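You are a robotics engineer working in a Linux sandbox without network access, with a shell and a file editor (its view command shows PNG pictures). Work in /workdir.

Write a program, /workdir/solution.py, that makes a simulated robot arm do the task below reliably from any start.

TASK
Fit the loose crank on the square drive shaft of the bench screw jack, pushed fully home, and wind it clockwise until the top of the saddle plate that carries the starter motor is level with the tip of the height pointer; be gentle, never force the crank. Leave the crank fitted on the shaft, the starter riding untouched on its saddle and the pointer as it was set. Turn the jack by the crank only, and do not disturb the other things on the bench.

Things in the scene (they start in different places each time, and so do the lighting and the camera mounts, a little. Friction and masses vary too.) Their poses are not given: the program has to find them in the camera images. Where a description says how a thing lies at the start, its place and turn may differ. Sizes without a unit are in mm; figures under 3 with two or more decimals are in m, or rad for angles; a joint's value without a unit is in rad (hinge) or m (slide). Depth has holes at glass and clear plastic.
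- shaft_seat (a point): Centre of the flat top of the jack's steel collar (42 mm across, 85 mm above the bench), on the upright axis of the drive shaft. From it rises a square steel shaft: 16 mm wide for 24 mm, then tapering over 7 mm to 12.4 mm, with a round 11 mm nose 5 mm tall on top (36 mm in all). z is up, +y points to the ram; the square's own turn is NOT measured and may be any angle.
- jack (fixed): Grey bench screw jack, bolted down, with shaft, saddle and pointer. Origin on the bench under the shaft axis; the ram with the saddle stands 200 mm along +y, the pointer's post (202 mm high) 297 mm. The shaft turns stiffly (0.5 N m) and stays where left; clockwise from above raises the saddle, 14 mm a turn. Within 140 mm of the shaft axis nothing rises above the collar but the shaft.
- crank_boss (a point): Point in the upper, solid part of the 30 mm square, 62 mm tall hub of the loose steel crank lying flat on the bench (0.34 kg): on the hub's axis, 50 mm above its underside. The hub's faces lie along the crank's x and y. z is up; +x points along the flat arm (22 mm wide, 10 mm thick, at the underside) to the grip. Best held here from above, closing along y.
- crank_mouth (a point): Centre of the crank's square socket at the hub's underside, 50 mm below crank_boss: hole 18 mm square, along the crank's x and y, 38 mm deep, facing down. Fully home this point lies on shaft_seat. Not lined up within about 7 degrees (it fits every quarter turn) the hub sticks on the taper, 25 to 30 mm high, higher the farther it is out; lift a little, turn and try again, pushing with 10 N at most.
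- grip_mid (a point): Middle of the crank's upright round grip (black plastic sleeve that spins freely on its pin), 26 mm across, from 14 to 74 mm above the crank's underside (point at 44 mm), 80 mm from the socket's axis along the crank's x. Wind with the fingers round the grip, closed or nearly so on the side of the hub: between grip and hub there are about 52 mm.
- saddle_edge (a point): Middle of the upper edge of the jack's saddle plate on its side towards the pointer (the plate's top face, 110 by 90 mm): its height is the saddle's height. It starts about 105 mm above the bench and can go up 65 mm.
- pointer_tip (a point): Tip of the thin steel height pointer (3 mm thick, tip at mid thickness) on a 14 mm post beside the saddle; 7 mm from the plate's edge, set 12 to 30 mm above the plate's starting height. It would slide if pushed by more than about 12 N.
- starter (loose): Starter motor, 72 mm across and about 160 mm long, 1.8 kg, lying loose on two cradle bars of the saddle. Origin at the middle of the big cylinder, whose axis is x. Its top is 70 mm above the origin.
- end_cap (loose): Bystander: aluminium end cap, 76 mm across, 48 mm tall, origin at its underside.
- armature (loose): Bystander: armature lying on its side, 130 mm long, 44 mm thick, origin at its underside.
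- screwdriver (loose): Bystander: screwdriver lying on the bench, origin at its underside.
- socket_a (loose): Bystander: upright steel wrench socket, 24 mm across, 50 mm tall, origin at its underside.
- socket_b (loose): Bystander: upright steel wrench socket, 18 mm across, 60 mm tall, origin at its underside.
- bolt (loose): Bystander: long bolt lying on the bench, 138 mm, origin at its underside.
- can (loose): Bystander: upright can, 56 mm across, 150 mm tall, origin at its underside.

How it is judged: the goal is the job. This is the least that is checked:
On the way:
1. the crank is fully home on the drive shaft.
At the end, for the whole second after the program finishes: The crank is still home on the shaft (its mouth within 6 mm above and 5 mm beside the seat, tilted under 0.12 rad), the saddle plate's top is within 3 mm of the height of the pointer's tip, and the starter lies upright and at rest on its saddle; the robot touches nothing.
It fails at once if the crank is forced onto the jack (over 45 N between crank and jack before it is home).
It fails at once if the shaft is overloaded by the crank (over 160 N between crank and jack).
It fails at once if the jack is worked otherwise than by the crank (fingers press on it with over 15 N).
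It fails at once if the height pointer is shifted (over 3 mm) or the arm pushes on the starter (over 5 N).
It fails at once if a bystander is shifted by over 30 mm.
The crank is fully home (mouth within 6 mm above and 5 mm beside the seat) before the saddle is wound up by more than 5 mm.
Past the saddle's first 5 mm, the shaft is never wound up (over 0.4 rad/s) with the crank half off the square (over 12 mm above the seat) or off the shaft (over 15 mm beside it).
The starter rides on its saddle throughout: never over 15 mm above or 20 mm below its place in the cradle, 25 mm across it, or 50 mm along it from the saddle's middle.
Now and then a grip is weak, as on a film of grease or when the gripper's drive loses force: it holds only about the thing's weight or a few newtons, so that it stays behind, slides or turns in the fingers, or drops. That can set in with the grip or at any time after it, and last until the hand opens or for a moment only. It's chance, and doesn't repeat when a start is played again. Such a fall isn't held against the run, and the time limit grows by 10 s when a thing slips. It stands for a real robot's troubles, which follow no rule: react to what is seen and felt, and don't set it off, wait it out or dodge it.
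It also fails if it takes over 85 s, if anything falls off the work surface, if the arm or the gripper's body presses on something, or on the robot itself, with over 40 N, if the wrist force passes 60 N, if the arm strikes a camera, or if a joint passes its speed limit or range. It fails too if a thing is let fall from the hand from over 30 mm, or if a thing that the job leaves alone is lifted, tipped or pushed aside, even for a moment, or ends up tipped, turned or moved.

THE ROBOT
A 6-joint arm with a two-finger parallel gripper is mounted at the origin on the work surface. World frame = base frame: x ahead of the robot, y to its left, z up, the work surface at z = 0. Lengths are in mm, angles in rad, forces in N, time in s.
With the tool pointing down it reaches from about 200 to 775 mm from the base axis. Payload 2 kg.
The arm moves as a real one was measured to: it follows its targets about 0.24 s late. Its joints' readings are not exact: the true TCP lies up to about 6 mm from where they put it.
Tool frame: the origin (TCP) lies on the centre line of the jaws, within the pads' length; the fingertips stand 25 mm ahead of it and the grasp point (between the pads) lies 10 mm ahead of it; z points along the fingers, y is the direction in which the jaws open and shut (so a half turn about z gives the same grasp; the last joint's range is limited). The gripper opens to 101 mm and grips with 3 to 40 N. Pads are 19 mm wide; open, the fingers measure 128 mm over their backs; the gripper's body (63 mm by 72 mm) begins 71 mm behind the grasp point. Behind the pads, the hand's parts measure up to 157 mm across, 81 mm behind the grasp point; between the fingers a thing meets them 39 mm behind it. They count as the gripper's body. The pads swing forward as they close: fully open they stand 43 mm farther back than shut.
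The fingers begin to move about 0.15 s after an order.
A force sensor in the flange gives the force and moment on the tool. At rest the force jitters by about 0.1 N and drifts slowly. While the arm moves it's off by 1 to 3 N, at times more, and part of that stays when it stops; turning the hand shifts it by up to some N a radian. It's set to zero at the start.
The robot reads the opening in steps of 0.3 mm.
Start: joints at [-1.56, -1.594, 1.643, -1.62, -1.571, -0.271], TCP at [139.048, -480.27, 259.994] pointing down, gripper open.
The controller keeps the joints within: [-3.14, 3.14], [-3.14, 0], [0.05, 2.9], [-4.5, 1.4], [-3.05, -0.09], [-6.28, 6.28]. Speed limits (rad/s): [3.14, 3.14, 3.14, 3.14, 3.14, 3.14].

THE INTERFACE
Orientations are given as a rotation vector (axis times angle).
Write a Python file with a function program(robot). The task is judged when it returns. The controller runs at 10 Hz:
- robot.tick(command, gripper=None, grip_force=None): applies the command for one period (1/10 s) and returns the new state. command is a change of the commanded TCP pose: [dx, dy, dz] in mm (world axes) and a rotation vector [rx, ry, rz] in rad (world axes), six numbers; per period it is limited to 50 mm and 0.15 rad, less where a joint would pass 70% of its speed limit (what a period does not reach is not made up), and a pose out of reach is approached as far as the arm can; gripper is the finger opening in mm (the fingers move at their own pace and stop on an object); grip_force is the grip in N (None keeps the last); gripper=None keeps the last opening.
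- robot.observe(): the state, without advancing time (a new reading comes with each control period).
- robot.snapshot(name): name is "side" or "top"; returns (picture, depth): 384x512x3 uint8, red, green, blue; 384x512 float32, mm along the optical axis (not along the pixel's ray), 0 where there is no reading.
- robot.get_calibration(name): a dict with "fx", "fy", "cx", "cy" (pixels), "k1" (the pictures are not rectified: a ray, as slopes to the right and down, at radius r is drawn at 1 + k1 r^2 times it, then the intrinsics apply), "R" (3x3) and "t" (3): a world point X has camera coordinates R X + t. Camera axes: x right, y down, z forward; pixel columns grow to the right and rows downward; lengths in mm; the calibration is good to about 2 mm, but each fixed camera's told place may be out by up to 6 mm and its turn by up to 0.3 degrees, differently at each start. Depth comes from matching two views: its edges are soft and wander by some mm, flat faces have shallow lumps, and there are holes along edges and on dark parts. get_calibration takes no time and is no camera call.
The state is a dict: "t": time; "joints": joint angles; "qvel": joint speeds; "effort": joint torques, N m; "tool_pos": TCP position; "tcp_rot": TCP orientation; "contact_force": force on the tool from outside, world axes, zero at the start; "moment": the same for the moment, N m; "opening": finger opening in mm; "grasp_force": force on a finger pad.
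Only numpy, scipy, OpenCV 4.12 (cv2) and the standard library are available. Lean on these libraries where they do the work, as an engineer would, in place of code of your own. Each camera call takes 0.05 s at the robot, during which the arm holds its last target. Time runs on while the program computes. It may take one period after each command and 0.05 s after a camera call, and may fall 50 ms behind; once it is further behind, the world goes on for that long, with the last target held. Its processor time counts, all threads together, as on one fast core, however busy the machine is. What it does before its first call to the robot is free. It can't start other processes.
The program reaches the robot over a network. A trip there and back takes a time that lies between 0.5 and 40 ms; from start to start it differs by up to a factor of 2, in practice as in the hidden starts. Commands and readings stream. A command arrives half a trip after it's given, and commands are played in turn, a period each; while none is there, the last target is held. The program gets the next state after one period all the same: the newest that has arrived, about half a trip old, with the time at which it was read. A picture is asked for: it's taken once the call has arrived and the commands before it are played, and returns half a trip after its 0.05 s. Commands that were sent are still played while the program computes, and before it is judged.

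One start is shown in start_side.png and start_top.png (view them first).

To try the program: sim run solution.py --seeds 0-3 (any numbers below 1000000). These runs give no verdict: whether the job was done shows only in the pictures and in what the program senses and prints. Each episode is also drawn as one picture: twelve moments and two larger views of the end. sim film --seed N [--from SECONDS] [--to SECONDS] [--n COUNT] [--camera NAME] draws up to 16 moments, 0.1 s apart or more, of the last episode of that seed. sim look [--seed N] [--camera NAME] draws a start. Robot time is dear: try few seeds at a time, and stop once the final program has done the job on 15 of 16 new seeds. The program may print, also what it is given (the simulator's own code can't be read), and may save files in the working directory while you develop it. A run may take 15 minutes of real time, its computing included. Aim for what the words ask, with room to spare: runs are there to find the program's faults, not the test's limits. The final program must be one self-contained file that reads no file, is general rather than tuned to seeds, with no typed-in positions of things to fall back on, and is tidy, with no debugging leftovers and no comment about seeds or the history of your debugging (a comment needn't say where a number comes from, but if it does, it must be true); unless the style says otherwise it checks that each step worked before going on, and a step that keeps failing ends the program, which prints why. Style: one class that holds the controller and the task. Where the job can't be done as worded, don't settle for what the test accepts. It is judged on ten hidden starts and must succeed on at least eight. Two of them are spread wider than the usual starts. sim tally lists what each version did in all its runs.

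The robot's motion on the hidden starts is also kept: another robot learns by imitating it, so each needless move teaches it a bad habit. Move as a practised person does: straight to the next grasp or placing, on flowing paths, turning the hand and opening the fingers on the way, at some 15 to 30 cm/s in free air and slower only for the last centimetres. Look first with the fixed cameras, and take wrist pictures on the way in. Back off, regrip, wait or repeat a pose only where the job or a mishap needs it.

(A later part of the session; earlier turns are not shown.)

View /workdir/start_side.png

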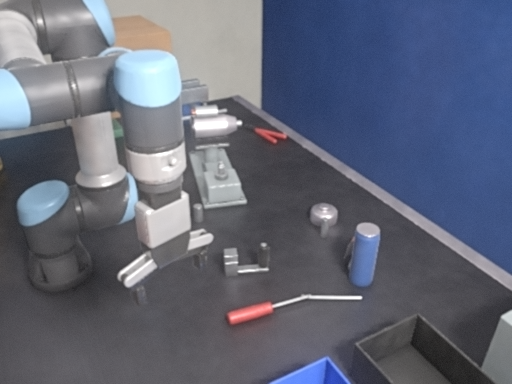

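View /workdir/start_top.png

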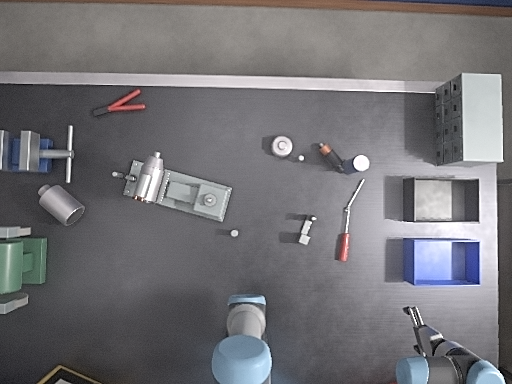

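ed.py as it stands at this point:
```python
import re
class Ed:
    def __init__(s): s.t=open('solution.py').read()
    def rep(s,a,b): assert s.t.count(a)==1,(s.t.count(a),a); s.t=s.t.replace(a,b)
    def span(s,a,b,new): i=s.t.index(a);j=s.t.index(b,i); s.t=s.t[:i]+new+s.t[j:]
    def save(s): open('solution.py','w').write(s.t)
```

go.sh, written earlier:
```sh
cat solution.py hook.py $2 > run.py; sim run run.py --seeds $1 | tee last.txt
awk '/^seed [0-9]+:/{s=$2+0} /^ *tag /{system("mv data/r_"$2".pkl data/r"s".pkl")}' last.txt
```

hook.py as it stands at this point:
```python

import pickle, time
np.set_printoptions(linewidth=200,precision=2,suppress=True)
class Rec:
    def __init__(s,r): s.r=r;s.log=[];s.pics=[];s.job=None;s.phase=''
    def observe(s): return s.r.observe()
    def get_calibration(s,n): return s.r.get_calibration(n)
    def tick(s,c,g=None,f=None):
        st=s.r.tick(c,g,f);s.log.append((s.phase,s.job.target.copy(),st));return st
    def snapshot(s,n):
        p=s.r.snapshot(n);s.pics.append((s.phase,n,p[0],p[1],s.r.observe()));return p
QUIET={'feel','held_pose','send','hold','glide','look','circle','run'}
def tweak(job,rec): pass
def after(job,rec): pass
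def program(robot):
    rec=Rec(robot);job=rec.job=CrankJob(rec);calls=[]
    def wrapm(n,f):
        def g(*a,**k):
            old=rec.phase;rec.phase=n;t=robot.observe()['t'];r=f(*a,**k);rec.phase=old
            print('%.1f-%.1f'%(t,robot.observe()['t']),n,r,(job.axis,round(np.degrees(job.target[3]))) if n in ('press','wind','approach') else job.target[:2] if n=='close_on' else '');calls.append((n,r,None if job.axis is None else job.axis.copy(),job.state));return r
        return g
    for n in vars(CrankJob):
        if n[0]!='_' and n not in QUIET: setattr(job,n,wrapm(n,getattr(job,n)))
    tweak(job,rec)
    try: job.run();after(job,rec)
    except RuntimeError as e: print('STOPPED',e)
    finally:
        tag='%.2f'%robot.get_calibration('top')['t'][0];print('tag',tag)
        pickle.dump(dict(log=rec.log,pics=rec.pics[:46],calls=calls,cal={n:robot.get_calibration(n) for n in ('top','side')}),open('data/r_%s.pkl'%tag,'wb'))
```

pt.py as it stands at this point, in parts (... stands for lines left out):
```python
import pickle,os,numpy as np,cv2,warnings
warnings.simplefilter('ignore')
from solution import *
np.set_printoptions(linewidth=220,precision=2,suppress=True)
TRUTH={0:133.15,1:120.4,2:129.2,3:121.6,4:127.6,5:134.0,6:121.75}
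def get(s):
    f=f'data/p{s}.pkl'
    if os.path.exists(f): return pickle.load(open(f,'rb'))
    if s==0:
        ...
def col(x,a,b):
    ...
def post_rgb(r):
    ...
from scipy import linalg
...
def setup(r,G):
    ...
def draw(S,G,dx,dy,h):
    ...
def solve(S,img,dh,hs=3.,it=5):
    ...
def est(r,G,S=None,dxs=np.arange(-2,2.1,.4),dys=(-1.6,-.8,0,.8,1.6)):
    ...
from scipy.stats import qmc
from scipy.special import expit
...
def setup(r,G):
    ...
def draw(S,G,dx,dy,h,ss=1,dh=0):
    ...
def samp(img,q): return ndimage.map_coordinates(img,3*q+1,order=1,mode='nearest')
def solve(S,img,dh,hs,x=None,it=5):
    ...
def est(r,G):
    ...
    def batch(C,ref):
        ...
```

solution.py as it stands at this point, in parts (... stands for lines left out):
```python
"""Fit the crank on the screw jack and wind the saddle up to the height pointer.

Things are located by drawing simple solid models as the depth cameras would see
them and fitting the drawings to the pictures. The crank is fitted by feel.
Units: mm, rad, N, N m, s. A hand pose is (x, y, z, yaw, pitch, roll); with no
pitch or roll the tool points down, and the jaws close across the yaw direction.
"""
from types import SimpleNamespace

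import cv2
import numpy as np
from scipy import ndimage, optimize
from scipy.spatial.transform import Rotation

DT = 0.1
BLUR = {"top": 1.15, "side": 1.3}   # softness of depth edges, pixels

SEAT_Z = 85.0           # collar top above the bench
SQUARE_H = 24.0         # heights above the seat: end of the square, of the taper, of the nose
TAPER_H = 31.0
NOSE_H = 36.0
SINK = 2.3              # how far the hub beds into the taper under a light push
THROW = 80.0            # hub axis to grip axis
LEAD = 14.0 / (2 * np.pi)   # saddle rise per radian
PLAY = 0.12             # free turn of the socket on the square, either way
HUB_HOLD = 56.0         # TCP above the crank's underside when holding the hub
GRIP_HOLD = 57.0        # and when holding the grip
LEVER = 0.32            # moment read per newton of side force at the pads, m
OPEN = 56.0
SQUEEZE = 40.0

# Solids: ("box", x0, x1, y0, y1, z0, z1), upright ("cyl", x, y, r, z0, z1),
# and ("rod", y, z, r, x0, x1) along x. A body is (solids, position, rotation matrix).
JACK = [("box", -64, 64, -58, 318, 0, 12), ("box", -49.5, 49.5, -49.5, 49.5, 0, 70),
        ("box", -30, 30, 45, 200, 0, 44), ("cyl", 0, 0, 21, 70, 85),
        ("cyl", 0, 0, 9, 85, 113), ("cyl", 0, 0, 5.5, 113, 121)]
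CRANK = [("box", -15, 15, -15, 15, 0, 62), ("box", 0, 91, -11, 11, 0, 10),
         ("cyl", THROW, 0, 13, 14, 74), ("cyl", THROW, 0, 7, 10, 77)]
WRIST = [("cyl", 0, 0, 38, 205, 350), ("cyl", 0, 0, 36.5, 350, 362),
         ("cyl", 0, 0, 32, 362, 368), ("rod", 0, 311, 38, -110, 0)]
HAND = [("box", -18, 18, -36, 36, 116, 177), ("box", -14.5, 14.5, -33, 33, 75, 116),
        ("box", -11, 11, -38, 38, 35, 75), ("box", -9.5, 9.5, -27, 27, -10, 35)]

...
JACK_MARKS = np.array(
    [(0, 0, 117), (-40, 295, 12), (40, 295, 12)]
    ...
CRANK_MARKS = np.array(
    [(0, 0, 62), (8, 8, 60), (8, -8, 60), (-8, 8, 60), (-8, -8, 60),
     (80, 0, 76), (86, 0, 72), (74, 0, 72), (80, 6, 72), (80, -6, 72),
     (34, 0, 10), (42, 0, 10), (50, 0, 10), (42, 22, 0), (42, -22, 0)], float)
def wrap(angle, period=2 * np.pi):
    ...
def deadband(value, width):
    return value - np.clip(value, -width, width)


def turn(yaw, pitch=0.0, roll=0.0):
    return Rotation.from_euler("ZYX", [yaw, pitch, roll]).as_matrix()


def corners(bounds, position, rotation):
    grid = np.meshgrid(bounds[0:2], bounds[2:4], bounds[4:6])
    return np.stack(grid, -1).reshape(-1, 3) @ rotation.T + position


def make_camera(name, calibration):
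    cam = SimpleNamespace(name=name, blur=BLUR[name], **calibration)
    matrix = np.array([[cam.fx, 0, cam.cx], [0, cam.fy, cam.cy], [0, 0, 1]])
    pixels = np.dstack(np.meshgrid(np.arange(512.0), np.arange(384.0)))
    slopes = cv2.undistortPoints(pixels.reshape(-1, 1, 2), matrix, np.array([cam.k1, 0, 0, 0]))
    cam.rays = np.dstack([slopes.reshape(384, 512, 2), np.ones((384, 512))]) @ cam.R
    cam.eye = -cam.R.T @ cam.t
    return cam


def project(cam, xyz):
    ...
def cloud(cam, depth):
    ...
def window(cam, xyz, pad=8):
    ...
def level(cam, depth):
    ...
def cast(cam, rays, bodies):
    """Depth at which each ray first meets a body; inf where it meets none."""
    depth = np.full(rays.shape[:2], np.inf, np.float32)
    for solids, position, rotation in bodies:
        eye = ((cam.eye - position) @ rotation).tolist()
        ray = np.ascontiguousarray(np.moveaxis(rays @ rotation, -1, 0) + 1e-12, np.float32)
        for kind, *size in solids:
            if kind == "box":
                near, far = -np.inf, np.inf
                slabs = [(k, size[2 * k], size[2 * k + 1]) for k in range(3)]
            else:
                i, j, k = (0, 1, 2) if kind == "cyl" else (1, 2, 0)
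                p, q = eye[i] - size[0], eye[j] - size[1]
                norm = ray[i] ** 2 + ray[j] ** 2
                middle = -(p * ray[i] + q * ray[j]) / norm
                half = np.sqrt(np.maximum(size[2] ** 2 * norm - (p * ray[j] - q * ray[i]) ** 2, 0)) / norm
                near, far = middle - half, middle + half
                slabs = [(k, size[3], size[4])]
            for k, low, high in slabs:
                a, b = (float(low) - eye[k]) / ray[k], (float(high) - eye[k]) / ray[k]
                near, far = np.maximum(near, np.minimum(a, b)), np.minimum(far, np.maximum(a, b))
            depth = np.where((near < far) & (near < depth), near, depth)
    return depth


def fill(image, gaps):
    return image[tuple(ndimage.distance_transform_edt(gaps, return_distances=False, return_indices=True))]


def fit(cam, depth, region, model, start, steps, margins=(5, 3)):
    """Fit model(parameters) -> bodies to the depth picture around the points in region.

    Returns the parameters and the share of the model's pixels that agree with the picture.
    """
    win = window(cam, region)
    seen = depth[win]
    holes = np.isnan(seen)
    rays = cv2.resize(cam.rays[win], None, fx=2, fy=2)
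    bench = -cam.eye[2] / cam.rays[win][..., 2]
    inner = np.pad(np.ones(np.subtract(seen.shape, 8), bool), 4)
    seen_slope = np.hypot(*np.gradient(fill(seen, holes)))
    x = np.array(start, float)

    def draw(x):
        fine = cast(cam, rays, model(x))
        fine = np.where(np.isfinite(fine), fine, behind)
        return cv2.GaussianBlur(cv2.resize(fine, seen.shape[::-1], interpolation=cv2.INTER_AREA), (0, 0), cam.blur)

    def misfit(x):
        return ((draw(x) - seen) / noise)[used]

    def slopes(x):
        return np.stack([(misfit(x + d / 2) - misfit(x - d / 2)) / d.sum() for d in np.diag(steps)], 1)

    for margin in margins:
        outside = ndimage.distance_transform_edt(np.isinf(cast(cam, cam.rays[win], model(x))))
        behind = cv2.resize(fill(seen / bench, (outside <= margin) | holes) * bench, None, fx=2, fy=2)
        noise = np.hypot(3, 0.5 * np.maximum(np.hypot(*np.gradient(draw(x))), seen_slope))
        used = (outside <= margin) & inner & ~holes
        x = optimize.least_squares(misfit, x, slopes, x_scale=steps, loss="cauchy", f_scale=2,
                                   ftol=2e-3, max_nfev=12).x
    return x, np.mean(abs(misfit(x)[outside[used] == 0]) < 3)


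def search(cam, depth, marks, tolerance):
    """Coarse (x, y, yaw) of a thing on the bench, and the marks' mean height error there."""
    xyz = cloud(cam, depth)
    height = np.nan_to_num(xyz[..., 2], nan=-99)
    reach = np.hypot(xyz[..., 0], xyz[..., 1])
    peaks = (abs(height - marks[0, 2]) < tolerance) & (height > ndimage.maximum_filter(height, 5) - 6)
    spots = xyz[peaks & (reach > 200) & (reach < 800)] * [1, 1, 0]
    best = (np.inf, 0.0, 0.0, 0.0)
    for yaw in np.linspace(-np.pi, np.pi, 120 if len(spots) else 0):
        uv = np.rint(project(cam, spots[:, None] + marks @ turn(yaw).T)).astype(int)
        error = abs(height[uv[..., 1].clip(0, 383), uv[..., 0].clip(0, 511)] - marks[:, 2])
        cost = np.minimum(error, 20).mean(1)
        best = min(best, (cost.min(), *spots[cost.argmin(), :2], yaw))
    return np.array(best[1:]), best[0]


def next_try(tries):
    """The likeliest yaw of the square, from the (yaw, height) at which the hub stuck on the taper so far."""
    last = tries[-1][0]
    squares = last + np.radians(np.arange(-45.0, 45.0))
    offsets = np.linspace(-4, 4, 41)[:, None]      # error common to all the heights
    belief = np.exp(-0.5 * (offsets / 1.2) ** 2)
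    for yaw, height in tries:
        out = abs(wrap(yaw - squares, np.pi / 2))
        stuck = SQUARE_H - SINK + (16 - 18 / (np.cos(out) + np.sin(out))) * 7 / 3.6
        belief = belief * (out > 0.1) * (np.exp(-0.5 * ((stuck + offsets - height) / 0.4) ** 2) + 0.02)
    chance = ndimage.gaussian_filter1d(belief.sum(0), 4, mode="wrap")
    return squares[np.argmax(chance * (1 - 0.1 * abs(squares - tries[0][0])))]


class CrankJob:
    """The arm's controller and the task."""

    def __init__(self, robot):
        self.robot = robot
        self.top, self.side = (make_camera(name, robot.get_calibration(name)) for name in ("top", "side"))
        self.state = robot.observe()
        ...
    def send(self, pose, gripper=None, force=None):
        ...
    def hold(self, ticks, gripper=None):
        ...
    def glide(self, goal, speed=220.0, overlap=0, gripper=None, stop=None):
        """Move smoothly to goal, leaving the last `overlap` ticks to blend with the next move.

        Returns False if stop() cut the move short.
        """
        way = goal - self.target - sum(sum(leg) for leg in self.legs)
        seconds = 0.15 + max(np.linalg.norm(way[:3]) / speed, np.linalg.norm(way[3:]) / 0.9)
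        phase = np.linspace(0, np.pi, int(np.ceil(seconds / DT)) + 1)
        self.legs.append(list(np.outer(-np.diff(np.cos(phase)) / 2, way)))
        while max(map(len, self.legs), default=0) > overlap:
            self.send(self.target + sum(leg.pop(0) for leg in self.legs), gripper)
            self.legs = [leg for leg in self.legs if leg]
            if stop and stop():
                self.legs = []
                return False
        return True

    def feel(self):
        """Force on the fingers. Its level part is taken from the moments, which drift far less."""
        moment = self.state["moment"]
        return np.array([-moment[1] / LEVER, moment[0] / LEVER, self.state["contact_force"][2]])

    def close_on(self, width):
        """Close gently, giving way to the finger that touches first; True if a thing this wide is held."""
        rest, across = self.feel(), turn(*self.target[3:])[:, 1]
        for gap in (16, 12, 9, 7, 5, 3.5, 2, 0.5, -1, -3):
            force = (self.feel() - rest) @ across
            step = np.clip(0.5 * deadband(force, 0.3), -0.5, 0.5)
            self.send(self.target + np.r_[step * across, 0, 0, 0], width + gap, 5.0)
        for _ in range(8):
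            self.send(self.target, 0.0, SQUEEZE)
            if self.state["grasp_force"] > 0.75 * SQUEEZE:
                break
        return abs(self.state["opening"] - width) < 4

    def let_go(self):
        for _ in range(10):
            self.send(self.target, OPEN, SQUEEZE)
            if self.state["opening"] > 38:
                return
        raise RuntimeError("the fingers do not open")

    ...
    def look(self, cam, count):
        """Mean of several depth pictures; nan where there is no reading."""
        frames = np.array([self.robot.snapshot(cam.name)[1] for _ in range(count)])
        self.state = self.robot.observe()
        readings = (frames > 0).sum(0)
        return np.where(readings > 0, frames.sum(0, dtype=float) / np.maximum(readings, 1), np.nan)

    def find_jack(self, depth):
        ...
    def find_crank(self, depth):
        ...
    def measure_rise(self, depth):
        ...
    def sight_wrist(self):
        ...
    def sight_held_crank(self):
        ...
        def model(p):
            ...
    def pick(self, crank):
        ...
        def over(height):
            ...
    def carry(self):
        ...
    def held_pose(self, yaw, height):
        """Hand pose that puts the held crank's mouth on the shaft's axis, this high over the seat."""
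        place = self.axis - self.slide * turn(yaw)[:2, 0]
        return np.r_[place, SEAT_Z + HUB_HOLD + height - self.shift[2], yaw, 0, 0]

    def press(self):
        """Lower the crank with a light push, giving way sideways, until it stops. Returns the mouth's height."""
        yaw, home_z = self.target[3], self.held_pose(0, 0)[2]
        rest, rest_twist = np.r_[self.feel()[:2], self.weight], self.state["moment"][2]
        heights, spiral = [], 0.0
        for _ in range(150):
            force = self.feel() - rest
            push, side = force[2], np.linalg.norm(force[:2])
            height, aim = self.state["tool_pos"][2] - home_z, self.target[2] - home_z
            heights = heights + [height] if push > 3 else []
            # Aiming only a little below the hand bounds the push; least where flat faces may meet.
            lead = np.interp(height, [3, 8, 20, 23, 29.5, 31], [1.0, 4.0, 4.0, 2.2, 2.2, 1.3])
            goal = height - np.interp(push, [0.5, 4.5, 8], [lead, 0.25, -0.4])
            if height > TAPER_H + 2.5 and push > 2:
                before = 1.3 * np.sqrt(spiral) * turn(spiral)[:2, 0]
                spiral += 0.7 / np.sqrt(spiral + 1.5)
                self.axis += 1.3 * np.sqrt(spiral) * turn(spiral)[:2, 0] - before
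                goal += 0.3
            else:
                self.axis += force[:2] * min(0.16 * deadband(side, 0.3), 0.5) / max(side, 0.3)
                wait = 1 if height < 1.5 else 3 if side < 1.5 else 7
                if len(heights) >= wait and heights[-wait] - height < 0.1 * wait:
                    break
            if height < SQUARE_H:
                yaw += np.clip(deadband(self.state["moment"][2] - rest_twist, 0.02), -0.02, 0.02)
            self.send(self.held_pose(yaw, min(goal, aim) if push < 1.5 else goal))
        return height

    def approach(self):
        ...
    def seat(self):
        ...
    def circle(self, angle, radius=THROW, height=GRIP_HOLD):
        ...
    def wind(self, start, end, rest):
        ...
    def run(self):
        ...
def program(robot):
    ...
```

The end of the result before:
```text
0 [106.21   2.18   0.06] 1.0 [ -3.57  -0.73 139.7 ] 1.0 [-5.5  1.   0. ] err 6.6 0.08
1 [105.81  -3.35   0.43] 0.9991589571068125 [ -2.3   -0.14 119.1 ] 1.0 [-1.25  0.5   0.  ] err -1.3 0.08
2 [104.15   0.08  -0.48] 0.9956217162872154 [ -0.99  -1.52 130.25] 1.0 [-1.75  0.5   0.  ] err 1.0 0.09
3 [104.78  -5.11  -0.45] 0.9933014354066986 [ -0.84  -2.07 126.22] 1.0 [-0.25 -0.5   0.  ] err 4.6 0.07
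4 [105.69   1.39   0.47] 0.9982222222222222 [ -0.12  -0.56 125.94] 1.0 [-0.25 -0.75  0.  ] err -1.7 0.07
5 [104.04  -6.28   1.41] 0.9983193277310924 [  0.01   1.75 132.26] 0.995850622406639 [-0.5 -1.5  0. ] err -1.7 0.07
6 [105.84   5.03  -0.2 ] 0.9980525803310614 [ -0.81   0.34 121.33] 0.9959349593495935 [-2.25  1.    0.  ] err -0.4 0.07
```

```bash
cd /workdir; cp solution.py old_solution.py; cat > body.txt <<'E'
def surface_distance(xyz, solids):
    """Signed distance from each point to a set of boxes and upright cylinders."""
    distances = []
    for kind, *size in solids:
        if kind == "box":
            beyond = np.maximum(size[0::2] - xyz, xyz - size[1::2])
        else:
            beyond = np.c_[np.hypot(*(xyz[:, :2] - size[:2]).T) - size[2],
                           np.maximum(size[3] - xyz[:, 2], xyz[:, 2] - size[4])]
        distances.append(np.linalg.norm(np.maximum(beyond, 0), axis=1) + np.minimum(beyond.max(1), 0))
    return np.min(distances, 0)


def next_try(tries):
    """The likeliest yaw of the square, from each (yaw, height) at which the hub has stuck so far."""
    squares = tries[-1][0] + np.radians(np.arange(-45.0, 45.0))
    offsets = np.linspace(-4, 4, 41)[:, None]      # error common to all the heights
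    belief = bell(offsets, 0.8)
    for yaw, height in tries:
        out = abs(wrap(yaw - squares, np.pi / 2))
        spread = np.cos(out) + np.sin(out)
        on_taper = SQUARE_H - SINK + (16 - 18 / spread) * 7 / 3.6
        caught = 0.8 * bell(9 - 6.2 * spread, 1.2)  # chance that the rim lands on the taper's flat top
        belief = belief * (out > 0.1) * (0.01 + (1 - caught) * bell(on_taper + offsets - height, 0.5)
                                         + caught * bell(TAPER_H - 0.5 + offsets - height, 0.5))
    chance = ndimage.gaussian_filter1d(belief.sum(0), 4, mode="wrap")
    return squares[np.argmax(chance * (1 - 0.1 * abs(squares - tries[0][0])))]


class CrankJob:
    """The arm's controller and the task."""

    def __init__(self, robot):
        self.robot = robot
        self.top, self.side = (make_camera(name, robot.get_calibration(name)) for name in ("top", "side"))
        self.state = robot.observe()
        x_axis = Rotation.from_rotvec(self.state["tcp_rot"]).apply([1, 0, 0])
        self.target = np.r_[self.state["tool_pos"], np.arctan2(x_axis[1], x_axis[0]), 0, 0]
        self.start = self.target[:3].copy()
        self.legs = []              # steps still to be sent of the moves under way
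        self.shift = np.zeros(3)    # a place as the top camera sees it, less the same as the arm reads it
        self.scene = None           # top depth picture without the crank
        self.jack = None            # the jack's pose as the top camera sees it
        self.jack_side = None       # its position as the side camera sees it
        self.axis = None            # (x, y) of the shaft as the arm reads it
        self.spot = None            # the crank's first pose, hence a free place on the bench
        self.slide = 0.0            # how far the held hub lies from the TCP along the crank

    # ---------------------------------------------------------------- motion

    def send(self, pose, gripper=None, force=None):
        rotation = Rotation.from_matrix(turn(*pose[3:]) @ turn(*self.target[3:]).T).as_rotvec()
        command = [*(pose[:3] - self.target[:3]), *rotation]
        self.target = np.array(pose, float)
        self.state = self.robot.tick(command, gripper, force)

    def hold(self, ticks, force=None):
        for _ in range(ticks):
            self.send(self.target, force=force)

    def glide(self, goal, speed=220.0, overlap=0, gripper=None, stop=None):
        """Move smoothly to goal, leaving the last `overlap` ticks to blend with the next move.

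        Returns False if stop() cut the move short.
        """
        way = goal - self.target - sum(sum(leg) for leg in self.legs)
        seconds = 0.15 + max(np.linalg.norm(way[:3]) / speed, np.linalg.norm(way[3:]) / 0.9)
        phase = np.linspace(0, np.pi, int(np.ceil(seconds / DT)) + 1)
        self.legs.append(list(np.outer(-np.diff(np.cos(phase)) / 2, way)))
        while max(map(len, self.legs), default=0) > overlap:
            self.send(self.target + sum(leg.pop(0) for leg in self.legs), gripper)
            self.legs = [leg for leg in self.legs if leg]
            if stop and stop():
                self.legs = []
                return False
        return True

    def lower(self, goal, speed, limit=7.0):
        """Glide down to goal. If something is in the way, stay where it was met and return False."""
        rest = self.feel()[2]
        if self.glide(goal, speed, stop=lambda: self.feel()[2] - rest > limit):
            return True
        self.send(self.at_height(self.state["tool_pos"][2]))
        return False

    def at_height(self, z):
        return np.r_[self.target[:2], z, self.target[3:]]

    def face(self, yaw):
        """A half turn of the hand gives the same grasp: count its yaw so that it turns the short way to this one."""
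        swing = wrap(yaw - self.target[3], np.pi)
        last_joint = self.state["joints"][5] - swing
        if abs(last_joint) > 3.8:
            swing += np.sign(last_joint) * np.pi
        self.target[4:] *= np.sign(np.cos(yaw - swing - self.target[3]))
        self.target[3] = yaw - swing

    def feel(self):
        """Force on the fingers. Its level part is taken from the moments, which drift far less."""
        moment = self.state["moment"]
        return np.array([-moment[1] / LEVER, moment[0] / LEVER, self.state["contact_force"][2]])

    def touch(self, travel):
        """Creep down until the fingertips meet something. Returns the TCP's height there, or None."""
        floor, forces = self.target[2] - travel, [self.feel()]
        while self.target[2] > floor:
            self.send(self.at_height(min(self.target[2], self.state["tool_pos"][2] - 0.9)))
            change = self.feel() - np.median(forces[-6:], 0)
            forces.append(self.feel())
            if change[2] > 2.2 or (change[2] > 1 and np.linalg.norm(change[:2]) > 0.3):
                return self.state["tool_pos"][2] + change[2] / STIFFNESS
        return None

    def between_fingers(self, width):
        return -3.5 < self.state["opening"] - width < 2.5

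    def holding(self, width):
        return self.between_fingers(width) and self.state["grasp_force"] > SQUEEZE / 2

    def close_on(self, width):
        """Close gently, giving way to the finger that touches first; True if a thing this wide is held."""
        rest, across = self.feel(), turn(*self.target[3:])[:, 1]
        for gap in (14, 11, 8.5, 6.5, 5, 3.5, 2, 0.5, -1, -3):
            step = np.clip(0.7 * deadband((self.feel() - rest) @ across, 0.3), -0.6, 0.6)
            self.send(self.target + np.r_[step * across, 0, 0, 0], width + gap, PINCH)
        for _ in range(6):
            self.send(self.target, 0.0, SQUEEZE)
            if self.state["grasp_force"] > 0.75 * SQUEEZE:
                break
        return self.holding(width)

    def let_go(self):
        for _ in range(12):
            self.send(self.target, OPEN, SQUEEZE)
            if self.state["opening"] > 38:
                return
        raise RuntimeError("the fingers do not open")

    def grasp(self, width):
        """Close on a thing, a second time if it is between the fingers but the grip is weak."""
        if not self.close_on(width) and self.between_fingers(width):
            self.let_go()
            self.close_on(width)
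        return self.holding(width)

    def withdraw(self, distance, overlap=0):
        """Let go and draw the hand back along its fingers."""
        self.let_go()
        self.glide(moved(self.target, [0, 0, distance]), overlap=overlap)

    # ------------------------------------------------------------ perception

    def look(self, cam, count):
        """Mean of several depth pictures; nan where there is no reading."""
        frames = np.array([self.robot.snapshot(cam.name)[1] for _ in range(count)])
        self.state = self.robot.observe()
        readings = (frames > 0).sum(0)
        return np.where(readings > 0, frames.sum(0, dtype=float) / np.maximum(readings, 1), np.nan)

    def find_standing(self, depth, name, solids, marks, bounds):
        """Pose of a thing that stands on the bench."""
        def pose(p):
            return np.r_[p[:2], 0, p[2], 0, 0]

        guess, error = search(self.top, depth, marks)
        if error > 9:
            raise RuntimeError(f"the {name} is not to be seen")
        best, _ = fit(self.top, depth, corners(bounds, pose(guess)), lambda p: [(solids, pose(p))], guess, [2, 2, 0.03])
        return pose(best)

    def find_saddle(self, depth, height):
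        """The saddle's height, from the starter that it carries, and how well the picture agrees."""
        def model(p):
            return [(SADDLE, moved(self.jack, [0, 0, p[2]])), (STARTER, moved(self.jack, p))]

        region = corners((-45, 45, 165, 235, height + 45, height + 121), self.jack)
        best, agreement = fit(self.top, depth, region, model, [0, 0, height], [2, 2, 1])
        return best[2], agreement

    def find_pointer(self, depth):
        """Pose of the pointer's clamp. The blade is few pixels wide, so its height is good to several mm only."""
        def model(p):
            return [(POST, moved(self.jack, [*p[:2], 0])), (POINTER, moved(self.jack, p)),
                    (SADDLE + STARTER, moved(self.jack, [0, 0, SADDLE_Z]))]

        region = corners((-10, 10, POST_Y - 25, POST_Y + 7, SADDLE_Z + 20, POST_Z), self.jack)
        best, agreement = fit(self.top, depth, region, model, [0, POST_Y, SADDLE_Z + np.mean(RISE)], [2, 2, 2])
        if agreement < 0.7:
            raise RuntimeError("the pointer is not to be seen")
        return moved(self.jack, [*best[:2], SADDLE_Z + np.clip(best[2] - SADDLE_Z, *RISE)])

    def find_fallen_crank(self, depth):
        """Pose of the crank, however it lies, from what stands out of the scene without it."""
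        xyz = cloud(self.top, depth)
        arm = ndimage.binary_dilation(xyz[..., 2] > 210, iterations=6)
        scene = ndimage.minimum_filter(self.scene, 3)
        new = ndimage.binary_opening((scene - fill(depth, np.isnan(depth)) > 4.5) & ~arm, np.ones((3, 3)))
        new &= (xyz[..., 2] > 4) & (np.hypot(xyz[..., 0], xyz[..., 1]) < REACH)
        groups = ndimage.label(ndimage.binary_dilation(new, iterations=6))[0]
        new &= groups == np.bincount(groups[new], minlength=1).argmax()
        if new.sum() < 70:
            raise RuntimeError("the crank was lost and is not to be seen")
        points = xyz[new & (np.hypot(*np.gradient(depth)) < 10)]
        middle = points.mean(0)
        length = np.linalg.svd(points - middle, full_matrices=False)[2][0]
        win = window(self.top, xyz[new], 16)

        def error(pose):
            drawn = np.minimum(cast(self.top, self.top.rays[win], [(CRANK, pose)]), self.scene[win])
            return np.nanmean(np.minimum(abs(cv2.GaussianBlur(drawn, (0, 0), self.top.blur) - depth[win]), 15))

        def distances(pose):
            return surface_distance((points - pose[:3]) @ turn(*pose[3:]), CRANK)

        poses = []
        for x, y, z in (length, -length):
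            for roll in np.arange(-3, 5) * np.pi / 4:
                guess = moved(np.r_[middle - [0, 0, 15], np.arctan2(y, x), -np.arcsin(z), roll], [-35, 0, -32])
                poses.append(optimize.least_squares(distances, guess, x_scale=[1, 1, 1, 0.02, 0.02, 0.02],
                                                    loss="soft_l1", f_scale=2, max_nfev=15).x)
        guess = min(poses, key=error)
        pose, agreement = fit(self.top, depth, corners(CRANK_BOUNDS, guess),
                              lambda p: [(CRANK, p), (JACK, self.jack)], guess, [2, 2, 2, 0.04, 0.04, 0.04], (3,))
        if agreement < 0.7:
            raise RuntimeError("the crank was lost and the way it lies is unclear")
        return np.r_[pose[:3], Rotation.from_matrix(turn(*pose[3:])).as_euler("ZYX")]

    def sight_wrist(self):
        """Tie the top camera to the arm's readings by the wrist, which stands over the TCP."""
        depth = self.look(self.top, 1)
        wrist = moved(np.r_[self.state["tool_pos"], self.state["joints"][0], 0, 0], [-WRIST_INSET, 0, 0])
        shift, agreement = fit(self.top, depth, corners((-30, 30, -30, 30, 360, 368), wrist),
                               lambda p: [(WRIST, wrist + np.r_[p, 0, 0, 0])], self.shift, [2, 2, 2])
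        if agreement > 0.6 and np.linalg.norm(shift) < 25:
            self.shift[:2] = shift[:2]

    def sight_held_crank(self):
        """Place the shaft and the held hub by the side camera too. False if the crank has slipped in the fingers."""
        depth = self.look(self.side, 2)
        jack, _ = fit(self.side, depth, corners((-64, 64, -58, 50, 0, 70), self.jack),
                      lambda p: [(JACK, np.r_[p, self.jack[2:]])], self.jack[:2], [2, 2], (6, 3))
        self.jack_side = jack
        hand = np.r_[self.state["tool_pos"] + self.shift, self.target[3:]]
        hand[:2] += jack - self.jack[:2]
        seen, _ = fit(self.side, depth, corners((-18, 18, -36, 36, 100, 150), hand),
                      lambda p: [(HAND, np.r_[p, hand[2:]])], hand[:2], [2, 2], (4,))
        self.axis = self.jack[:2] - self.shift[:2] - np.clip((seen - hand[:2]) / 2, -3, 3)
        hand[:2] = seen

        def model(p):
            pads = moved(hand, [p[0], 0, -PADS]) + [0, 0, 0, 0, p[1], 0]
            return [(HAND, hand), (CRANK, moved(pads, [0, 0, PADS - HOLD]))]

        region = corners(CRANK_BOUNDS, moved(hand, [0, 0, -HOLD]))
        (slide, pitch), agreement = fit(self.side, depth, region, model, [0, 0], [2, 0.03])
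        self.slide = deadband(slide - (HOLD - PADS) * deadband(pitch, 0.03), 0.7)
        return agreement > 0.75 and abs(pitch) < 0.075 and abs(slide) < 8

    def sight_fitted_crank(self, near):
        """The angle of the crank on the shaft, given a rough one; None unless it is seen to be home."""
        depth = self.look(self.side, 2)

        def pose(p):
            return np.r_[self.jack_side, SEAT_Z + p[1], p[0], 0, 0]

        angles = near + np.linspace(-1.2, 1.2, 61)
        marks = np.array([[moved(pose([a, 0]), [THROW, 0, z])[:3] for z in (25, 38, 51, 64)] for a in angles])
        u, v = np.rint(project(self.side, marks)).astype(int).T
        gaps = np.linalg.norm(cloud(self.side, depth)[v.T, u.T] - marks, axis=-1)
        cost = ndimage.gaussian_filter1d(np.fmin(abs(gaps - 13), 30).mean(1), 1.5)
        guess = [angles[cost.argmin()], 0]
        (angle, height), agreement = fit(self.side, depth, corners(CRANK_BOUNDS, pose(guess)),
                                         lambda p: [(CRANK, pose(p))], guess, [0.03, 2])
        return angle if agreement > 0.6 and height < 7 else None

    # ------------------------------------------------------ fitting the crank

    def hand_on(self, crank, height):
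        """Hand pose on the hub's axis, this far from the underside of a crank that the top camera sees."""
        return moved(crank, [0, 0, height]) - np.r_[self.shift, 0, 0, 0]

    def pick(self, crank):
        self.face(crank[3])
        self.glide(self.hand_on(crank, max(205 - crank[2], 130)), 250, overlap=4, gripper=OPEN)
        self.glide(self.hand_on(crank, 110), 160)
        if not crank[4:].any():
            self.sight_wrist()
        return self.lower(self.hand_on(crank, HOLD), 110) and self.grasp(HUB)

    def carry(self):
        """Bring the crank over the shaft, broadside to the side camera. False if it slips on the way."""
        def slipping():
            return not self.holding(HUB)

        sight = self.jack[:2] - self.side.eye[:2]
        swing = wrap(np.arctan2(sight[1], sight[0]) - np.pi / 2 - self.target[3], np.pi)
        over = np.r_[self.jack[:2] - self.shift[:2], CARRY_Z, self.target[3] + deadband(swing, 0.2), 0, 0]
        near_jack = np.linalg.norm(over[:2] - self.target[:2]) < 120
        if not (self.glide(self.at_height(CARRY_Z), overlap=0 if near_jack else 4, stop=slipping)
                and self.glide(over, stop=slipping)):
            return False
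        self.hold(3)
        self.sight_wrist()
        return self.sight_held_crank() and not slipping()

    def held_pose(self, yaw, height):
        """Hand pose that puts the held crank's mouth on the shaft's axis, this high over the seat."""
        return moved(np.r_[self.axis, SEAT_Z + height, yaw, 0, 0], [-self.slide, 0, HOLD])

    def press(self, ledge):
        """Lower the crank with a light push, giving way sideways, until it stops. Returns the mouth's height.

        If it lands higher than `ledge` it is beside the hole, and is slid in a widening circle.
        """
        yaw, rest, rest_twist = self.target[3], self.feel(), self.state["moment"][2]
        stalled, spiral = [], 0.0
        for tick in range(150):
            force = self.feel() - rest
            push, side = force[2], np.linalg.norm(force[:2])
            height = self.state["tool_pos"][2] - SEAT_Z - HOLD
            stalled = stalled + [height] if push > 3 else []
            if not self.holding(HUB) or spiral > 22:
                break
            if push < 1.5 and side < 0.25:      # clear of the shaft: follow the sensor's drift
                rest[2] += push * max(1 / (tick + 1), 0.1)
            # Aiming only a little below the hand bounds the push; least where flat faces may meet.
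            lead = np.interp(height, [2, 5, 10, 20, 23, 29.5, 31.5], [1.0, 2.2, 5.0, 5.0, 2.4, 2.4, 1.3])
            goal = height - np.interp(push, [0.5, 4.5, 8], [lead, 0.25, -0.4])
            if push < 1.5:
                goal = min(goal, self.target[2] - SEAT_Z - HOLD)
            searching = height > ledge and push > 2.3
            self.axis += force[:2] * min(0.16 * deadband(side, 4 if searching else 0.3), 0.5) / max(side, 0.3)
            if searching:
                before = np.sqrt(spiral) * heading(spiral)
                spiral += 0.7 / np.sqrt(spiral + 1.5)
                self.axis += 1.3 * (np.sqrt(spiral) * heading(spiral) - before)
                goal += 0.2
            else:
                wait = 1 if height < 1.5 else 3 if side < 1.5 or height < 3 else 7
                if len(stalled) >= wait and stalled[-wait] - height < 0.1 * wait:
                    break
            if height < SQUARE_H:
                yaw += np.clip(deadband(self.state["moment"][2] - rest_twist, 0.025), -0.02, 0.02) * (push > 1)
            self.send(self.held_pose(yaw, goal))
        return height

    def seat(self):
        """Press the crank on the shaft; where it sticks on the taper, lift it, turn and try again. True once home."""
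        self.lower(self.held_pose(self.target[3], NOSE_H + 3), 55, limit=4)
        tries, ledge = [], TAPER_H + 2.5
        for _ in range(7):
            height = self.press(ledge)
            if height < 3.5:
                return self.between_fingers(HUB)
            if not self.holding(HUB) or not SQUARE_H - 4 < height < TAPER_H + 2.5:
                return False
            if height > TAPER_H - 1:
                ledge = height - 1
            tries.append((self.target[3], height))
            self.glide(self.held_pose(self.target[3], TAPER_H + 2), 60)
            twist = self.state["moment"][2]
            if not self.glide(self.held_pose(next_try(tries), TAPER_H + 1.5),
                              stop=lambda: abs(self.state["moment"][2] - twist) > 0.25):
                return False
        return False

    def set_down(self):
        """Stand a crank that has slipped in the fingers where it first lay. True if the hand is still at its hub."""
        down = self.hand_on(self.spot, HOLD)
        down[3] = self.target[3] + wrap(down[3] - self.target[3])
        if np.linalg.norm(down[:2] - self.target[:2]) > 15:
            self.glide(self.at_height(CARRY_Z + 15), overlap=1)
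            if not self.glide(np.r_[down[:2], CARRY_Z, down[3:]], stop=lambda: not self.between_fingers(HUB)):
                return False
        if self.target[2] > 135:
            self.glide(np.r_[down[:2], 125, down[3:]])
        if not self.between_fingers(HUB):
            return False
        if not self.lower(down, 35, limit=3):
            # It hangs tipped and its far end has landed: ease the grip and let it swing level about that end.
            self.hold(1, PINCH)
            reach = np.sqrt(max(TAIL ** 2 + (HOLD - PADS) ** 2 - (self.target[2] - PADS) ** 2, 0))
            if not self.lower(moved(down, [reach - TAIL, 0, 0]), 40, limit=15) or reach < 60:
                return False
        self.hold(3)
        return self.between_fingers(HUB)

    def roll_up(self, crank):
        """Roll a crank that lies on its side or back a quarter turn towards standing, where it first lay."""
        way = np.sign(crank[5])
        hub = self.hand_on(crank, 40)[:3] + [0, 0, 5]
        hand = moved(np.r_[hub, crank[3] + np.pi / 2, -way * np.pi / 4, 0], [0, 0, PADS])
        self.face(hand[3])
        self.glide(moved(hand, [0, 0, 50]) + [0, 0, 130, 0, 0, 0], overlap=3, gripper=OPEN)
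        self.glide(moved(hand, [0, 0, 50]), overlap=2)
        if self.lower(hand, 70) and self.grasp(HUB):
            yaw = crank[3] + wrap(self.spot[3] - crank[3], np.pi)
            place = self.spot[:2] - self.shift[:2] + THROW / 2 * (heading(self.spot[3]) - heading(yaw))
            upright = moved(np.r_[place, 30, yaw + np.pi / 2, way * np.pi / 4, 0], [0, 0, PADS])
            self.glide(self.at_height(170), overlap=3)
            self.glide(np.r_[upright[:2], 170, upright[3:]], overlap=3)
            self.glide(upright + [0, 0, 30, 0, 0, 0], 150)
            self.lower(upright, 15, limit=4)

    def fit_crank(self):
        """Get the crank home on the shaft and let go of it. Returns its angle."""
        held = self.pick(self.spot)
        for _ in range(5):
            if held and self.carry() and self.seat():
                angle = self.target[3]
                self.let_go()
                return angle
            self.hold(2)
            on_square = self.axis is not None and np.linalg.norm(self.target[:3] - self.held_pose(0, 0)[:3]) < 20
            if held and not on_square and self.between_fingers(HUB) and self.set_down():
                self.let_go()
                held = self.grasp(HUB)
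                continue
            self.withdraw(50, overlap=2)
            self.glide(self.at_height(self.start[2]), overlap=3)
            self.glide(np.r_[0.7 * self.start[:2] + 0.3 * self.spot[:2], self.start[2], self.target[3], 0, 0], 260)
            crank = self.find_fallen_crank(self.look(self.top, 4))
            upness = turn(*crank[3:])[2, 2]
            if upness > 0.988:
                crank[4:] = 0
                if np.linalg.norm(crank[:2] - self.jack[:2]) < 9 and crank[2] < SEAT_Z + 3.5:
                    return crank[3]
                if crank[2] < 5:
                    crank[2] = 0
            held = upness > 0.6 and self.pick(crank)
            if upness <= 0.6:
                self.roll_up(crank)
        raise RuntimeError("the crank could not be fitted in five attempts")

    # ----------------------------------------------------- gauging and winding

    def gauge(self, pointer):
        """Height of the pointer's tip, by a light touch on the top of its post and then on its blade."""
        yaw = pointer[3] + np.pi / 2
        leans = [lean for lean in np.linspace(0, 0.22, 12)
                 if np.linalg.norm(pointer[:2] - WRIST_BACK * np.sin(lean) * heading(yaw)) < REACH]
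        if not leans:
            print("The pointer is out of reach; going by the camera's rougher reading of its height.")
            return pointer[2]

        def fingertips(along, z):
            """Hand pose with the fingertips' edge nearest the saddle this far beyond the post's axis, at height z."""
            edge = pointer[:2] - self.shift[:2] + along * heading(yaw)
            return moved(np.r_[edge, z, yaw, -leans[0], 0], [9.5, 0, TIPS])

        self.face(yaw)
        self.glide(self.at_height(CLEAR_Z + TIPS), overlap=3)
        self.glide(fingertips(-4, CLEAR_Z - 10), 240, overlap=2, gripper=0.0)
        self.glide(fingertips(-4, POST_Z + 3), 70)
        post = self.touch(10)
        self.glide(fingertips(-4, POST_Z + 7), overlap=1)
        self.glide(fingertips(-41, POST_Z + 7), 150, overlap=1)
        blade = self.touch(20) if self.lower(fingertips(-41, pointer[2] + 8), 90, limit=5) else None
        self.glide(fingertips(-41 - 60 * leans[0], CLEAR_Z), 180, overlap=1)
        if post is None or blade is None:
            raise RuntimeError("the fingertips did not find the pointer")
        return POST_Z - (post - blade) - 1.5

    def circle(self, angle, radius=THROW, height=HOLD):
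        return np.r_[self.axis + radius * heading(angle), SEAT_Z + height, self.target[3], 0, 0]

    def wind(self, start, end, rest):
        """Take the held grip round the shaft, giving way to what strains the crank. Returns the angle reached."""
        steps = np.convolve(np.ones(int(abs(end - start) / (WIND_RATE * DT)) + 1), np.hanning(10)[1:-1])
        steps = np.r_[steps * (end - start) / steps.sum(), 0, 0]
        radius, lift, reached = THROW, 0.0, start
        for angle, step in zip(start + np.cumsum(steps), steps):
            force = self.feel() - rest
            x, y = self.state["tool_pos"][:2] - self.axis
            reached += wrap(np.arctan2(y, x) - reached)
            if not self.holding(GRIP) or np.linalg.norm(force) > 35:
                self.send(self.circle(reached, radius, HOLD + lift))
                break
            strain = np.clip(force[:2] @ heading(reached), -20, 20)
            self.axis += 0.025 * strain * heading(reached)
            radius += 0.04 * strain
            lift = np.clip(lift + 0.02 * deadband(force[2] - 2, 1.5), -2, 2)
            lagging = np.hypot(1, LAG * step / DT)      # a lagging arm draws a smaller circle
            self.send(self.circle(angle, radius * lagging + 0.08 * strain, HOLD + lift))
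        return reached

    def wind_up(self, angle, rise):
        """Wind the saddle up by `rise`, taking the grip afresh if it slips, and leave the crank."""
        end = angle - rise / LEAD - PLAY
        self.glide(self.circle(angle, height=CLEAR_Z + TIPS - SEAT_Z), 240, overlap=3, gripper=OPEN)
        for _ in range(5):
            self.glide(self.circle(angle, height=HOLD + 65), 170)
            angle = self.sight_fitted_crank(angle)
            if angle is None:
                raise RuntimeError("the crank is not home on the shaft")
            if angle - end < 0.35:
                return
            if self.lower(self.circle(angle), 110):
                rest = self.feel()
                if self.grasp(GRIP):
                    angle = self.wind(angle, end, rest)
            self.let_go()
        self.withdraw(65)
        raise RuntimeError("the grip keeps slipping or the crank binds")

    def run(self):
        level(self.side, self.look(self.side, 1))
        depth = self.look(self.top, 6)
        level(self.top, depth)
        self.jack = self.find_standing(depth, "jack", JACK, JACK_MARKS, (-64, 64, -58, 120, 0, 70))
        self.spot = self.find_standing(depth, "crank", CRANK, CRANK_MARKS, CRANK_BOUNDS)
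        pointer = self.find_pointer(depth)
        seen, _ = self.find_saddle(depth, SADDLE_Z)
        saddle = SADDLE_Z + deadband(seen - SADDLE_Z, 1.0)      # the camera is good to about 1 mm here
        self.scene = without(self.top, depth, CRANK, self.spot)

        angle = self.fit_crank()
        tip = self.gauge(pointer)
        if not RISE[0] - 4 < tip - saddle < RISE[1] + 4:
            raise RuntimeError(f"the pointer reads {tip - saddle:.0f} mm over the saddle, which cannot be")
        self.wind_up(angle, tip - saddle)

        seen, agreement = self.find_saddle(self.look(self.top, 2), tip)
        if agreement > 0.9 and abs(seen - tip) > 4:
            raise RuntimeError(f"after winding, the saddle is seen {seen - tip:+.0f} mm from the pointer")
        print(f"Crank fitted, saddle wound up by {tip - saddle:.1f} mm.")


def program(robot):
    try:
        CrankJob(robot).run()
    except RuntimeError as reason:
        print("Stopped:", reason)
E
cat > edit3.py <<'E'
from ed import *
e=Ed();e.t=open('old_solution.py').read()
e.t=e.t[:e.t.index('def next_try')]+open('body.txt').read()
e.span('"""Fit the crank','from types','''"""Fit the crank on the screw jack and wind the saddle up to the height pointer.

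Things are located by drawing simple solid models as the depth cameras would see
them and fitting the drawings to the pictures. The crank is fitted by feel. The
pointer is too thin for the cameras to give its height closely, so it is gauged
with a light touch, and the saddle is raised by counting turns.

Units: mm, rad, N, N m, s. A pose is (x, y, z, yaw, pitch, roll). With no pitch or
roll the hand points down, and its jaws close across the yaw direction.
"""
''')
e.span('DT = 0.1','JACK = [','''# The robot
DT = 0.1
LAG = 0.145             # time constant with which the arm follows
REACH = 785.0           # farthest the wrist is taken from the base axis
STIFFNESS = 18.0        # of a fingertip contact, N/mm
LEVER = 0.32            # moment read per newton of side force at the pads, m
PADS, TIPS = 10.0, 21.0     # from the TCP to the grasp point, and to where shut fingertips touch
WRIST_BACK = 308.0      # from the TCP back to the wrist
WRIST_INSET = 4.0       # the wrist's cap is seen this much nearer the base than the fingers are
OPEN = 54.0
PINCH, SQUEEZE = 5.0, 40.0
BLUR = {"top": 1.15, "side": 1.3}   # softness of depth edges, pixels

# The jack
SEAT_Z = 85.0
SQUARE_H, TAPER_H, NOSE_H = 24.0, 31.0, 36.0    # where each part of the shaft ends, over the seat
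SADDLE_Z = 105.0
RISE = (12.0, 30.0)     # range of the pointer over the saddle
POST_Y, POST_Z = 297.0, 202.0
LEAD = 14.0 / (2 * np.pi)   # saddle rise per radian

# The crank
HUB, GRIP = 30.0, 26.0      # widths
THROW, TAIL = 80.0, 91.0    # from the hub's axis to the grip's, and to the arm's end
SINK = 2.3              # how far the hub beds into the taper under a light push
PLAY = 0.22             # turn of the hand round the shaft before the shaft follows

# The moves
HOLD = 56.0             # TCP over the crank's underside when holding its hub or grip
CARRY_Z = SEAT_Z + NOSE_H + HOLD + 30
CLEAR_Z = 255.0         # fingertips pass over the starter at this height
WIND_RATE = 1.6

# Solids: ("box", x0, x1, y0, y1, z0, z1), upright ("cyl", x, y, r, z0, z1),
# and ("rod", y, z, r, x0, x1) along x. A body is (solids, pose).
''')
e.rep('CRANK = [("box", -15, 15, -15, 15, 0, 62), ("box", 0, 91,','''SADDLE = [("box", -55, 55, 155, 245, -8, 0)]
STARTER = [("rod", 200, 51, 36, -60, 50), ("rod", 200, 51, 28, 50, 85), ("rod", 200, 101, 20, -47, 23)]
POST = [("box", -64, 64, -60, 21, 0, 12), ("cyl", 0, 0, 14, 12, 25), ("cyl", 0, 0, 7, 12, POST_Z)]
POINTER = [("cyl", 0, 0, 13.5, -8, 8), ("box", -5, 5, -41, 0, -1.5, 1.5)]
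CRANK = [("box", -15, 15, -15, 15, 0, 62), ("box", 0, TAIL,''')
e.rep('WRIST = [','CRANK_BOUNDS = (-15, 93, -15, 15, 0, 77)\nWRIST = [')
e.span('def corners(','def make_camera','''def heading(yaw):
    return np.array([np.cos(yaw), np.sin(yaw)])


def moved(pose, offset):
    """The pose, shifted along its own axes."""
    return np.r_[pose[:3] + turn(*pose[3:]) @ offset, pose[3:]]


def corners(bounds, pose):
    grid = np.meshgrid(bounds[0:2], bounds[2:4], bounds[4:6])
    return np.stack(grid, -1).reshape(-1, 3) @ turn(*pose[3:]).T + pose[:3]


''')
e.rep('def turn(','''def bell(value, width):
    return np.exp(-0.5 * (value / width) ** 2)


def turn(''')
e.rep('''    for solids, position, rotation in bodies:
        eye = ((cam.eye - position) @''','''    for solids, pose in bodies:
        rotation = turn(*pose[3:])
        eye = ((cam.eye - pose[:3]) @''')
e.rep('def fit(cam','''def without(cam, depth, solids, pose):
    """The depth picture with its holes filled, and bare bench in place of a thing."""
    thing = ndimage.binary_dilation(np.isfinite(cast(cam, cam.rays, [(solids, pose)])), iterations=4)
    return np.where(thing, -cam.eye[2] / cam.rays[..., 2], fill(depth, np.isnan(depth)))


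def fit(cam''')
e.rep('def search(cam, depth, marks, tolerance)','def search(cam, depth, marks)')
e.rep('marks[0, 2]) < tolerance)','marks[0, 2]) < 12)')
e.save()
E
python3 edit3.py; sed -i 's/from solution import/from old_solution import/' pt.py
python3 - <<'E'
s=open('/workdir/hook.py').read()
s=s.replace("QUIET={","QUIET={'at_height','face','between_fingers','holding','hand_on','let_go','grasp',")
s=s.replace("job.target[:2] if n=='close_on' else ''","job.target[:2] if n=='close_on' else job.shift if n=='sight_wrist' else (LAST[0],job.axis) if n[:5] in ('sight',) or n=='find_fallen_crank' else ''")
s=s.replace("class Rec:","LAST=[0];_fit=fit\ndef fit(*a,**k):\n    r=_fit(*a,**k);LAST[0]=(r[0],round(float(r[1]),2));return r\nclass Rec:").replace("np.set_printoptions(","np.set_printoptions(legacy='1.25',")
s=s.replace("        tag=","        pk={}\n        for l in rec.log: pk[l[0]]=max(pk.get(l[0],0),round(float(np.linalg.norm(l[2]['contact_force']))))\n        print('peak',pk)\n        tag=")
open('/workdir/hook.py','w').write(s)
E
cat > xp.py <<'E'
T=[]
def tweak(job,rec):
    f=job.touch
    def t(n): T.append(f(n));return T[-1]
    job.touch=t
def after(job,rec):
    yaw=job.jack[3]+np.pi/2;job.face(yaw)
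    at=lambda z:np.r_[moved(job.jack,[38,150,0])[:2]-job.shift[:2],z,yaw,0,0]
    job.glide(at(215),gripper=0.);job.lower(at(T[1]+4),40,3);z=job.touch(12);job.glide(at(215))
    print('PLATE - TIP',None if z is None else round(z-(T[1]-1.5),2))
E
bash go.sh 7-9 xp.py
```

```text
seed 7: ran (46.99 s, 0.51 s of it while the program computed)
  peaks (forces smoothed over 0.04 s; joint_speed as a share of its limit): {'wrist_N': 21.82, 'joint_speed': 0.51}
  printed:
    0.7-0.7 find_standing [584.08   2.     0.    -0.16   0.     0.  ] 
    0.7-0.8 find_standing [ 459.79 -156.09    0.     -0.22    0.      0.  ] 
    0.8-0.8 find_pointer [631.92 297.3  127.29  -0.16   0.     0.  ] 
    0.8-0.9 find_saddle (107.27458232355234, 0.998262380538662) 
    3.3-3.4 sight_wrist None [-1.03 -0.36  0.  ]
    3.4-4.1 lower True 
    4.1-5.2 close_on True [ 460.82 -155.72]
    0.9-5.2 pick True 
    7.1-7.2 sight_wrist None [-3.12 -1.87  0.  ]
    7.2-7.5 sight_held_crank True ((array([-0.57,  0.01]), 0.9), array([586.27,   2.02]))
    5.2-7.5 carry True 
    7.5-8.2 lower True 
    8.2-11.7 press 23.91579426672908 (array([586.55,   1.98]), -20)
    12.6-16.6 press -0.12949039499665105 (array([586.36,   2.01]), -34)
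    7.5-16.6 seat True 
    0.9-16.9 fit_crank -0.59516593144911 
    19.4-21.4 touch 222.72614444942693 
    21.9-22.9 lower True 
    22.9-26.6 touch 148.83681441392704 
    16.9-27.4 gauge 126.61066996450012 
    29.1-29.4 sight_fitted_crank -0.5632939010250164 ((array([-0.56, -2.75]), 0.99), array([586.36,   2.01]))
    29.4-30.2 lower True 
    30.2-31.4 close_on True [654.19 -40.74]
    31.4-38.2 wind -9.893344211627214 (array([583.07,   6.25]), 81)
    39.1-39.2 sight_fitted_crank -9.849260113256603 ((array([-9.85, -4.03]), 1.0), array([583.07,   6.25]))
    27.4-39.2 wind_up None 
    39.4-39.4 find_saddle (127.42767755212502, 0.9920564872021183) 
    Crank fitted, saddle wound up by 20.3 mm.
    40.4-42.2 lower True 
    42.2-45.1 touch 147.13064184683324 
    PLATE - TIP -0.21
    peak {'pick': 4, 'lower': 4, 'close_on': 18, 'carry': 8, 'press': 4, 'seat': 5, 'fit_crank': 7, 'gauge': 4, 'touch': 3, 'wind_up': 10, 'wind': 22, '': 5}
    tag -1.96
seed 8: ran (44.4 s, 0.4 s of it while the program computed)
  peaks (forces smoothed over 0.04 s; joint_speed as a share of its limit): {'wrist_N': 19.4, 'joint_speed': 0.41}
  printed:
    0.6-0.7 find_standing [536.98 130.21   0.     0.17   0.     0.  ] 
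    0.7-0.8 find_standing [ 444.11 -294.51    0.     -0.72    0.      0.  ] 
    0.8-0.8 find_pointer [486.54 424.68 124.68   0.17   0.     0.  ] 
    0.8-0.9 find_saddle (104.35032968373733, 1.0) 
    2.9-3.0 sight_wrist None [ 0.1  -1.78  0.  ]
    3.0-3.6 lower True 
    3.6-4.8 close_on True [ 443.21 -293.63]
    0.9-4.8 pick True 
    7.8-7.8 sight_wrist None [ 1.87 -4.5   0.  ]
    7.8-8.1 sight_held_crank True ((array([-0.28, -0.01]), 0.91), array([534.5 , 135.42]))
    4.8-8.1 carry True 
    8.1-8.8 lower True 
    8.8-14.8 press 0.3422586731772128 (array([535.24, 133.71]), -37)
    8.1-14.8 seat True 
    0.9-15.1 fit_crank -0.6438272330317871 
    17.7-19.6 touch 222.94813622374068 
    20.0-21.0 lower True 
    21.0-23.5 touch 149.22420433519096 
    15.1-24.3 gauge 126.77606811145029 
    26.2-26.3 sight_fitted_crank -0.6073323395564315 ((array([-0.61, -1.41]), 0.97), array([535.24, 133.71]))
    26.3-27.1 lower True 
    27.1-28.3 close_on True [598.03  87.57]
    28.3-35.5 wind -10.589696973272762 (array([531.03, 137.  ]), 100)
    36.4-36.6 sight_fitted_crank -10.580589007735236 ((array([-10.58,  -2.71]), 0.99), array([531.03, 137.  ]))
    24.3-36.6 wind_up None 
    36.8-36.8 find_saddle (149.4779636137654, 0.11866028708133972) 
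    Crank fitted, saddle wound up by 21.8 mm.
    37.4-39.1 lower True 
    39.1-42.6 touch 146.12969368326836 
    PLATE - TIP -1.59
    peak {'pick': 4, 'lower': 5, 'close_on': 11, 'carry': 7, 'press': 5, 'fit_crank': 5, 'gauge': 6, 'touch': 4, 'wind_up': 9, 'wind': 19, '': 6}
    tag -36.38
seed 9: ran (56.43 s, 0.41 s of it while the program computed)
  peaks (forces smoothed over 0.04 s; joint_speed as a share of its limit): {'wrist_N': 22.15, 'joint_speed': 0.37}
  printed:
    0.6-0.7 find_standing [659.12  92.24   0.     0.16   0.     0.  ] 
    0.7-0.8 find_standing [ 508.08 -303.04    0.     -0.02    0.      0.  ] 
    0.8-0.8 find_pointer [611.24 385.95 133.69   0.16   0.     0.  ] 
    0.8-0.8 find_saddle (104.75210989556523, 0.9955476402493322) 
    3.1-3.2 sight_wrist None [6.64 5.52 0.  ]
    3.2-3.9 lower True 
    3.9-5.0 close_on True [ 501.44 -308.08]
    0.8-5.0 pick True 
    7.9-8.0 sight_wrist None [8.36 2.85 0.  ]
    8.0-8.2 sight_held_crank True ((array([-0.15,  0.06]), 0.92), array([649.4 ,  87.29]))
    5.0-8.2 carry True 
    8.2-8.9 lower True 
    8.9-11.4 press 30.432214191678213 (array([649.13,  87.18]), -20)
    12.7-15.8 press 26.119168272172374 (array([651.65,  85.77]), -62)
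    16.6-17.8 press 27.484531879659016 (array([650.93,  85.8 ]), -85)
    19.1-23.1 press 0.12291734555799394 (array([652.2 ,  86.65]), -41)
    8.2-23.1 seat True 
    0.8-23.4 fit_crank -0.7108302178526059 
    26.1-28.1 touch 222.66467993450576 
    28.4-29.4 lower True 
    29.4-35.8 touch 148.33139775833067 
    23.4-36.5 gauge 126.16671782382491 
    38.5-38.6 sight_fitted_crank -0.6762040454117781 ((array([-0.68, -4.55]), 0.94), array([652.2 ,  86.65]))
    38.6-39.4 lower True 
    39.4-40.5 close_on True [714.    36.49]
    40.5-47.5 wind -10.387066081827514 (array([647.36,  88.9 ]), 99)
    48.4-48.6 sight_fitted_crank -10.262659562811173 ((array([-10.26,  -1.19]), 0.98), array([647.36,  88.9 ]))
    36.5-48.6 wind_up None 
    48.7-48.7 find_saddle (126.61303221410745, 0.5148423005565863) 
    Crank fitted, saddle wound up by 21.2 mm.
    49.4-51.2 lower True 
    51.2-54.6 touch 145.20673012202045 
    PLATE - TIP -1.62
    peak {'pick': 5, 'lower': 5, 'close_on': 7, 'carry': 6, 'press': 5, 'seat': 5, 'fit_crank': 6, 'gauge': 4, 'touch': 3, 'wind_up': 10, 'wind': 22, '': 4}
    tag 9.93
seed 7 drawn, picture: /workdir/pics/film_26_7.png
seed 8 drawn, picture: /workdir/pics/film_26_8.png
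seed 9 drawn, picture: /workdir/pics/film_26_9.png
3 run
```

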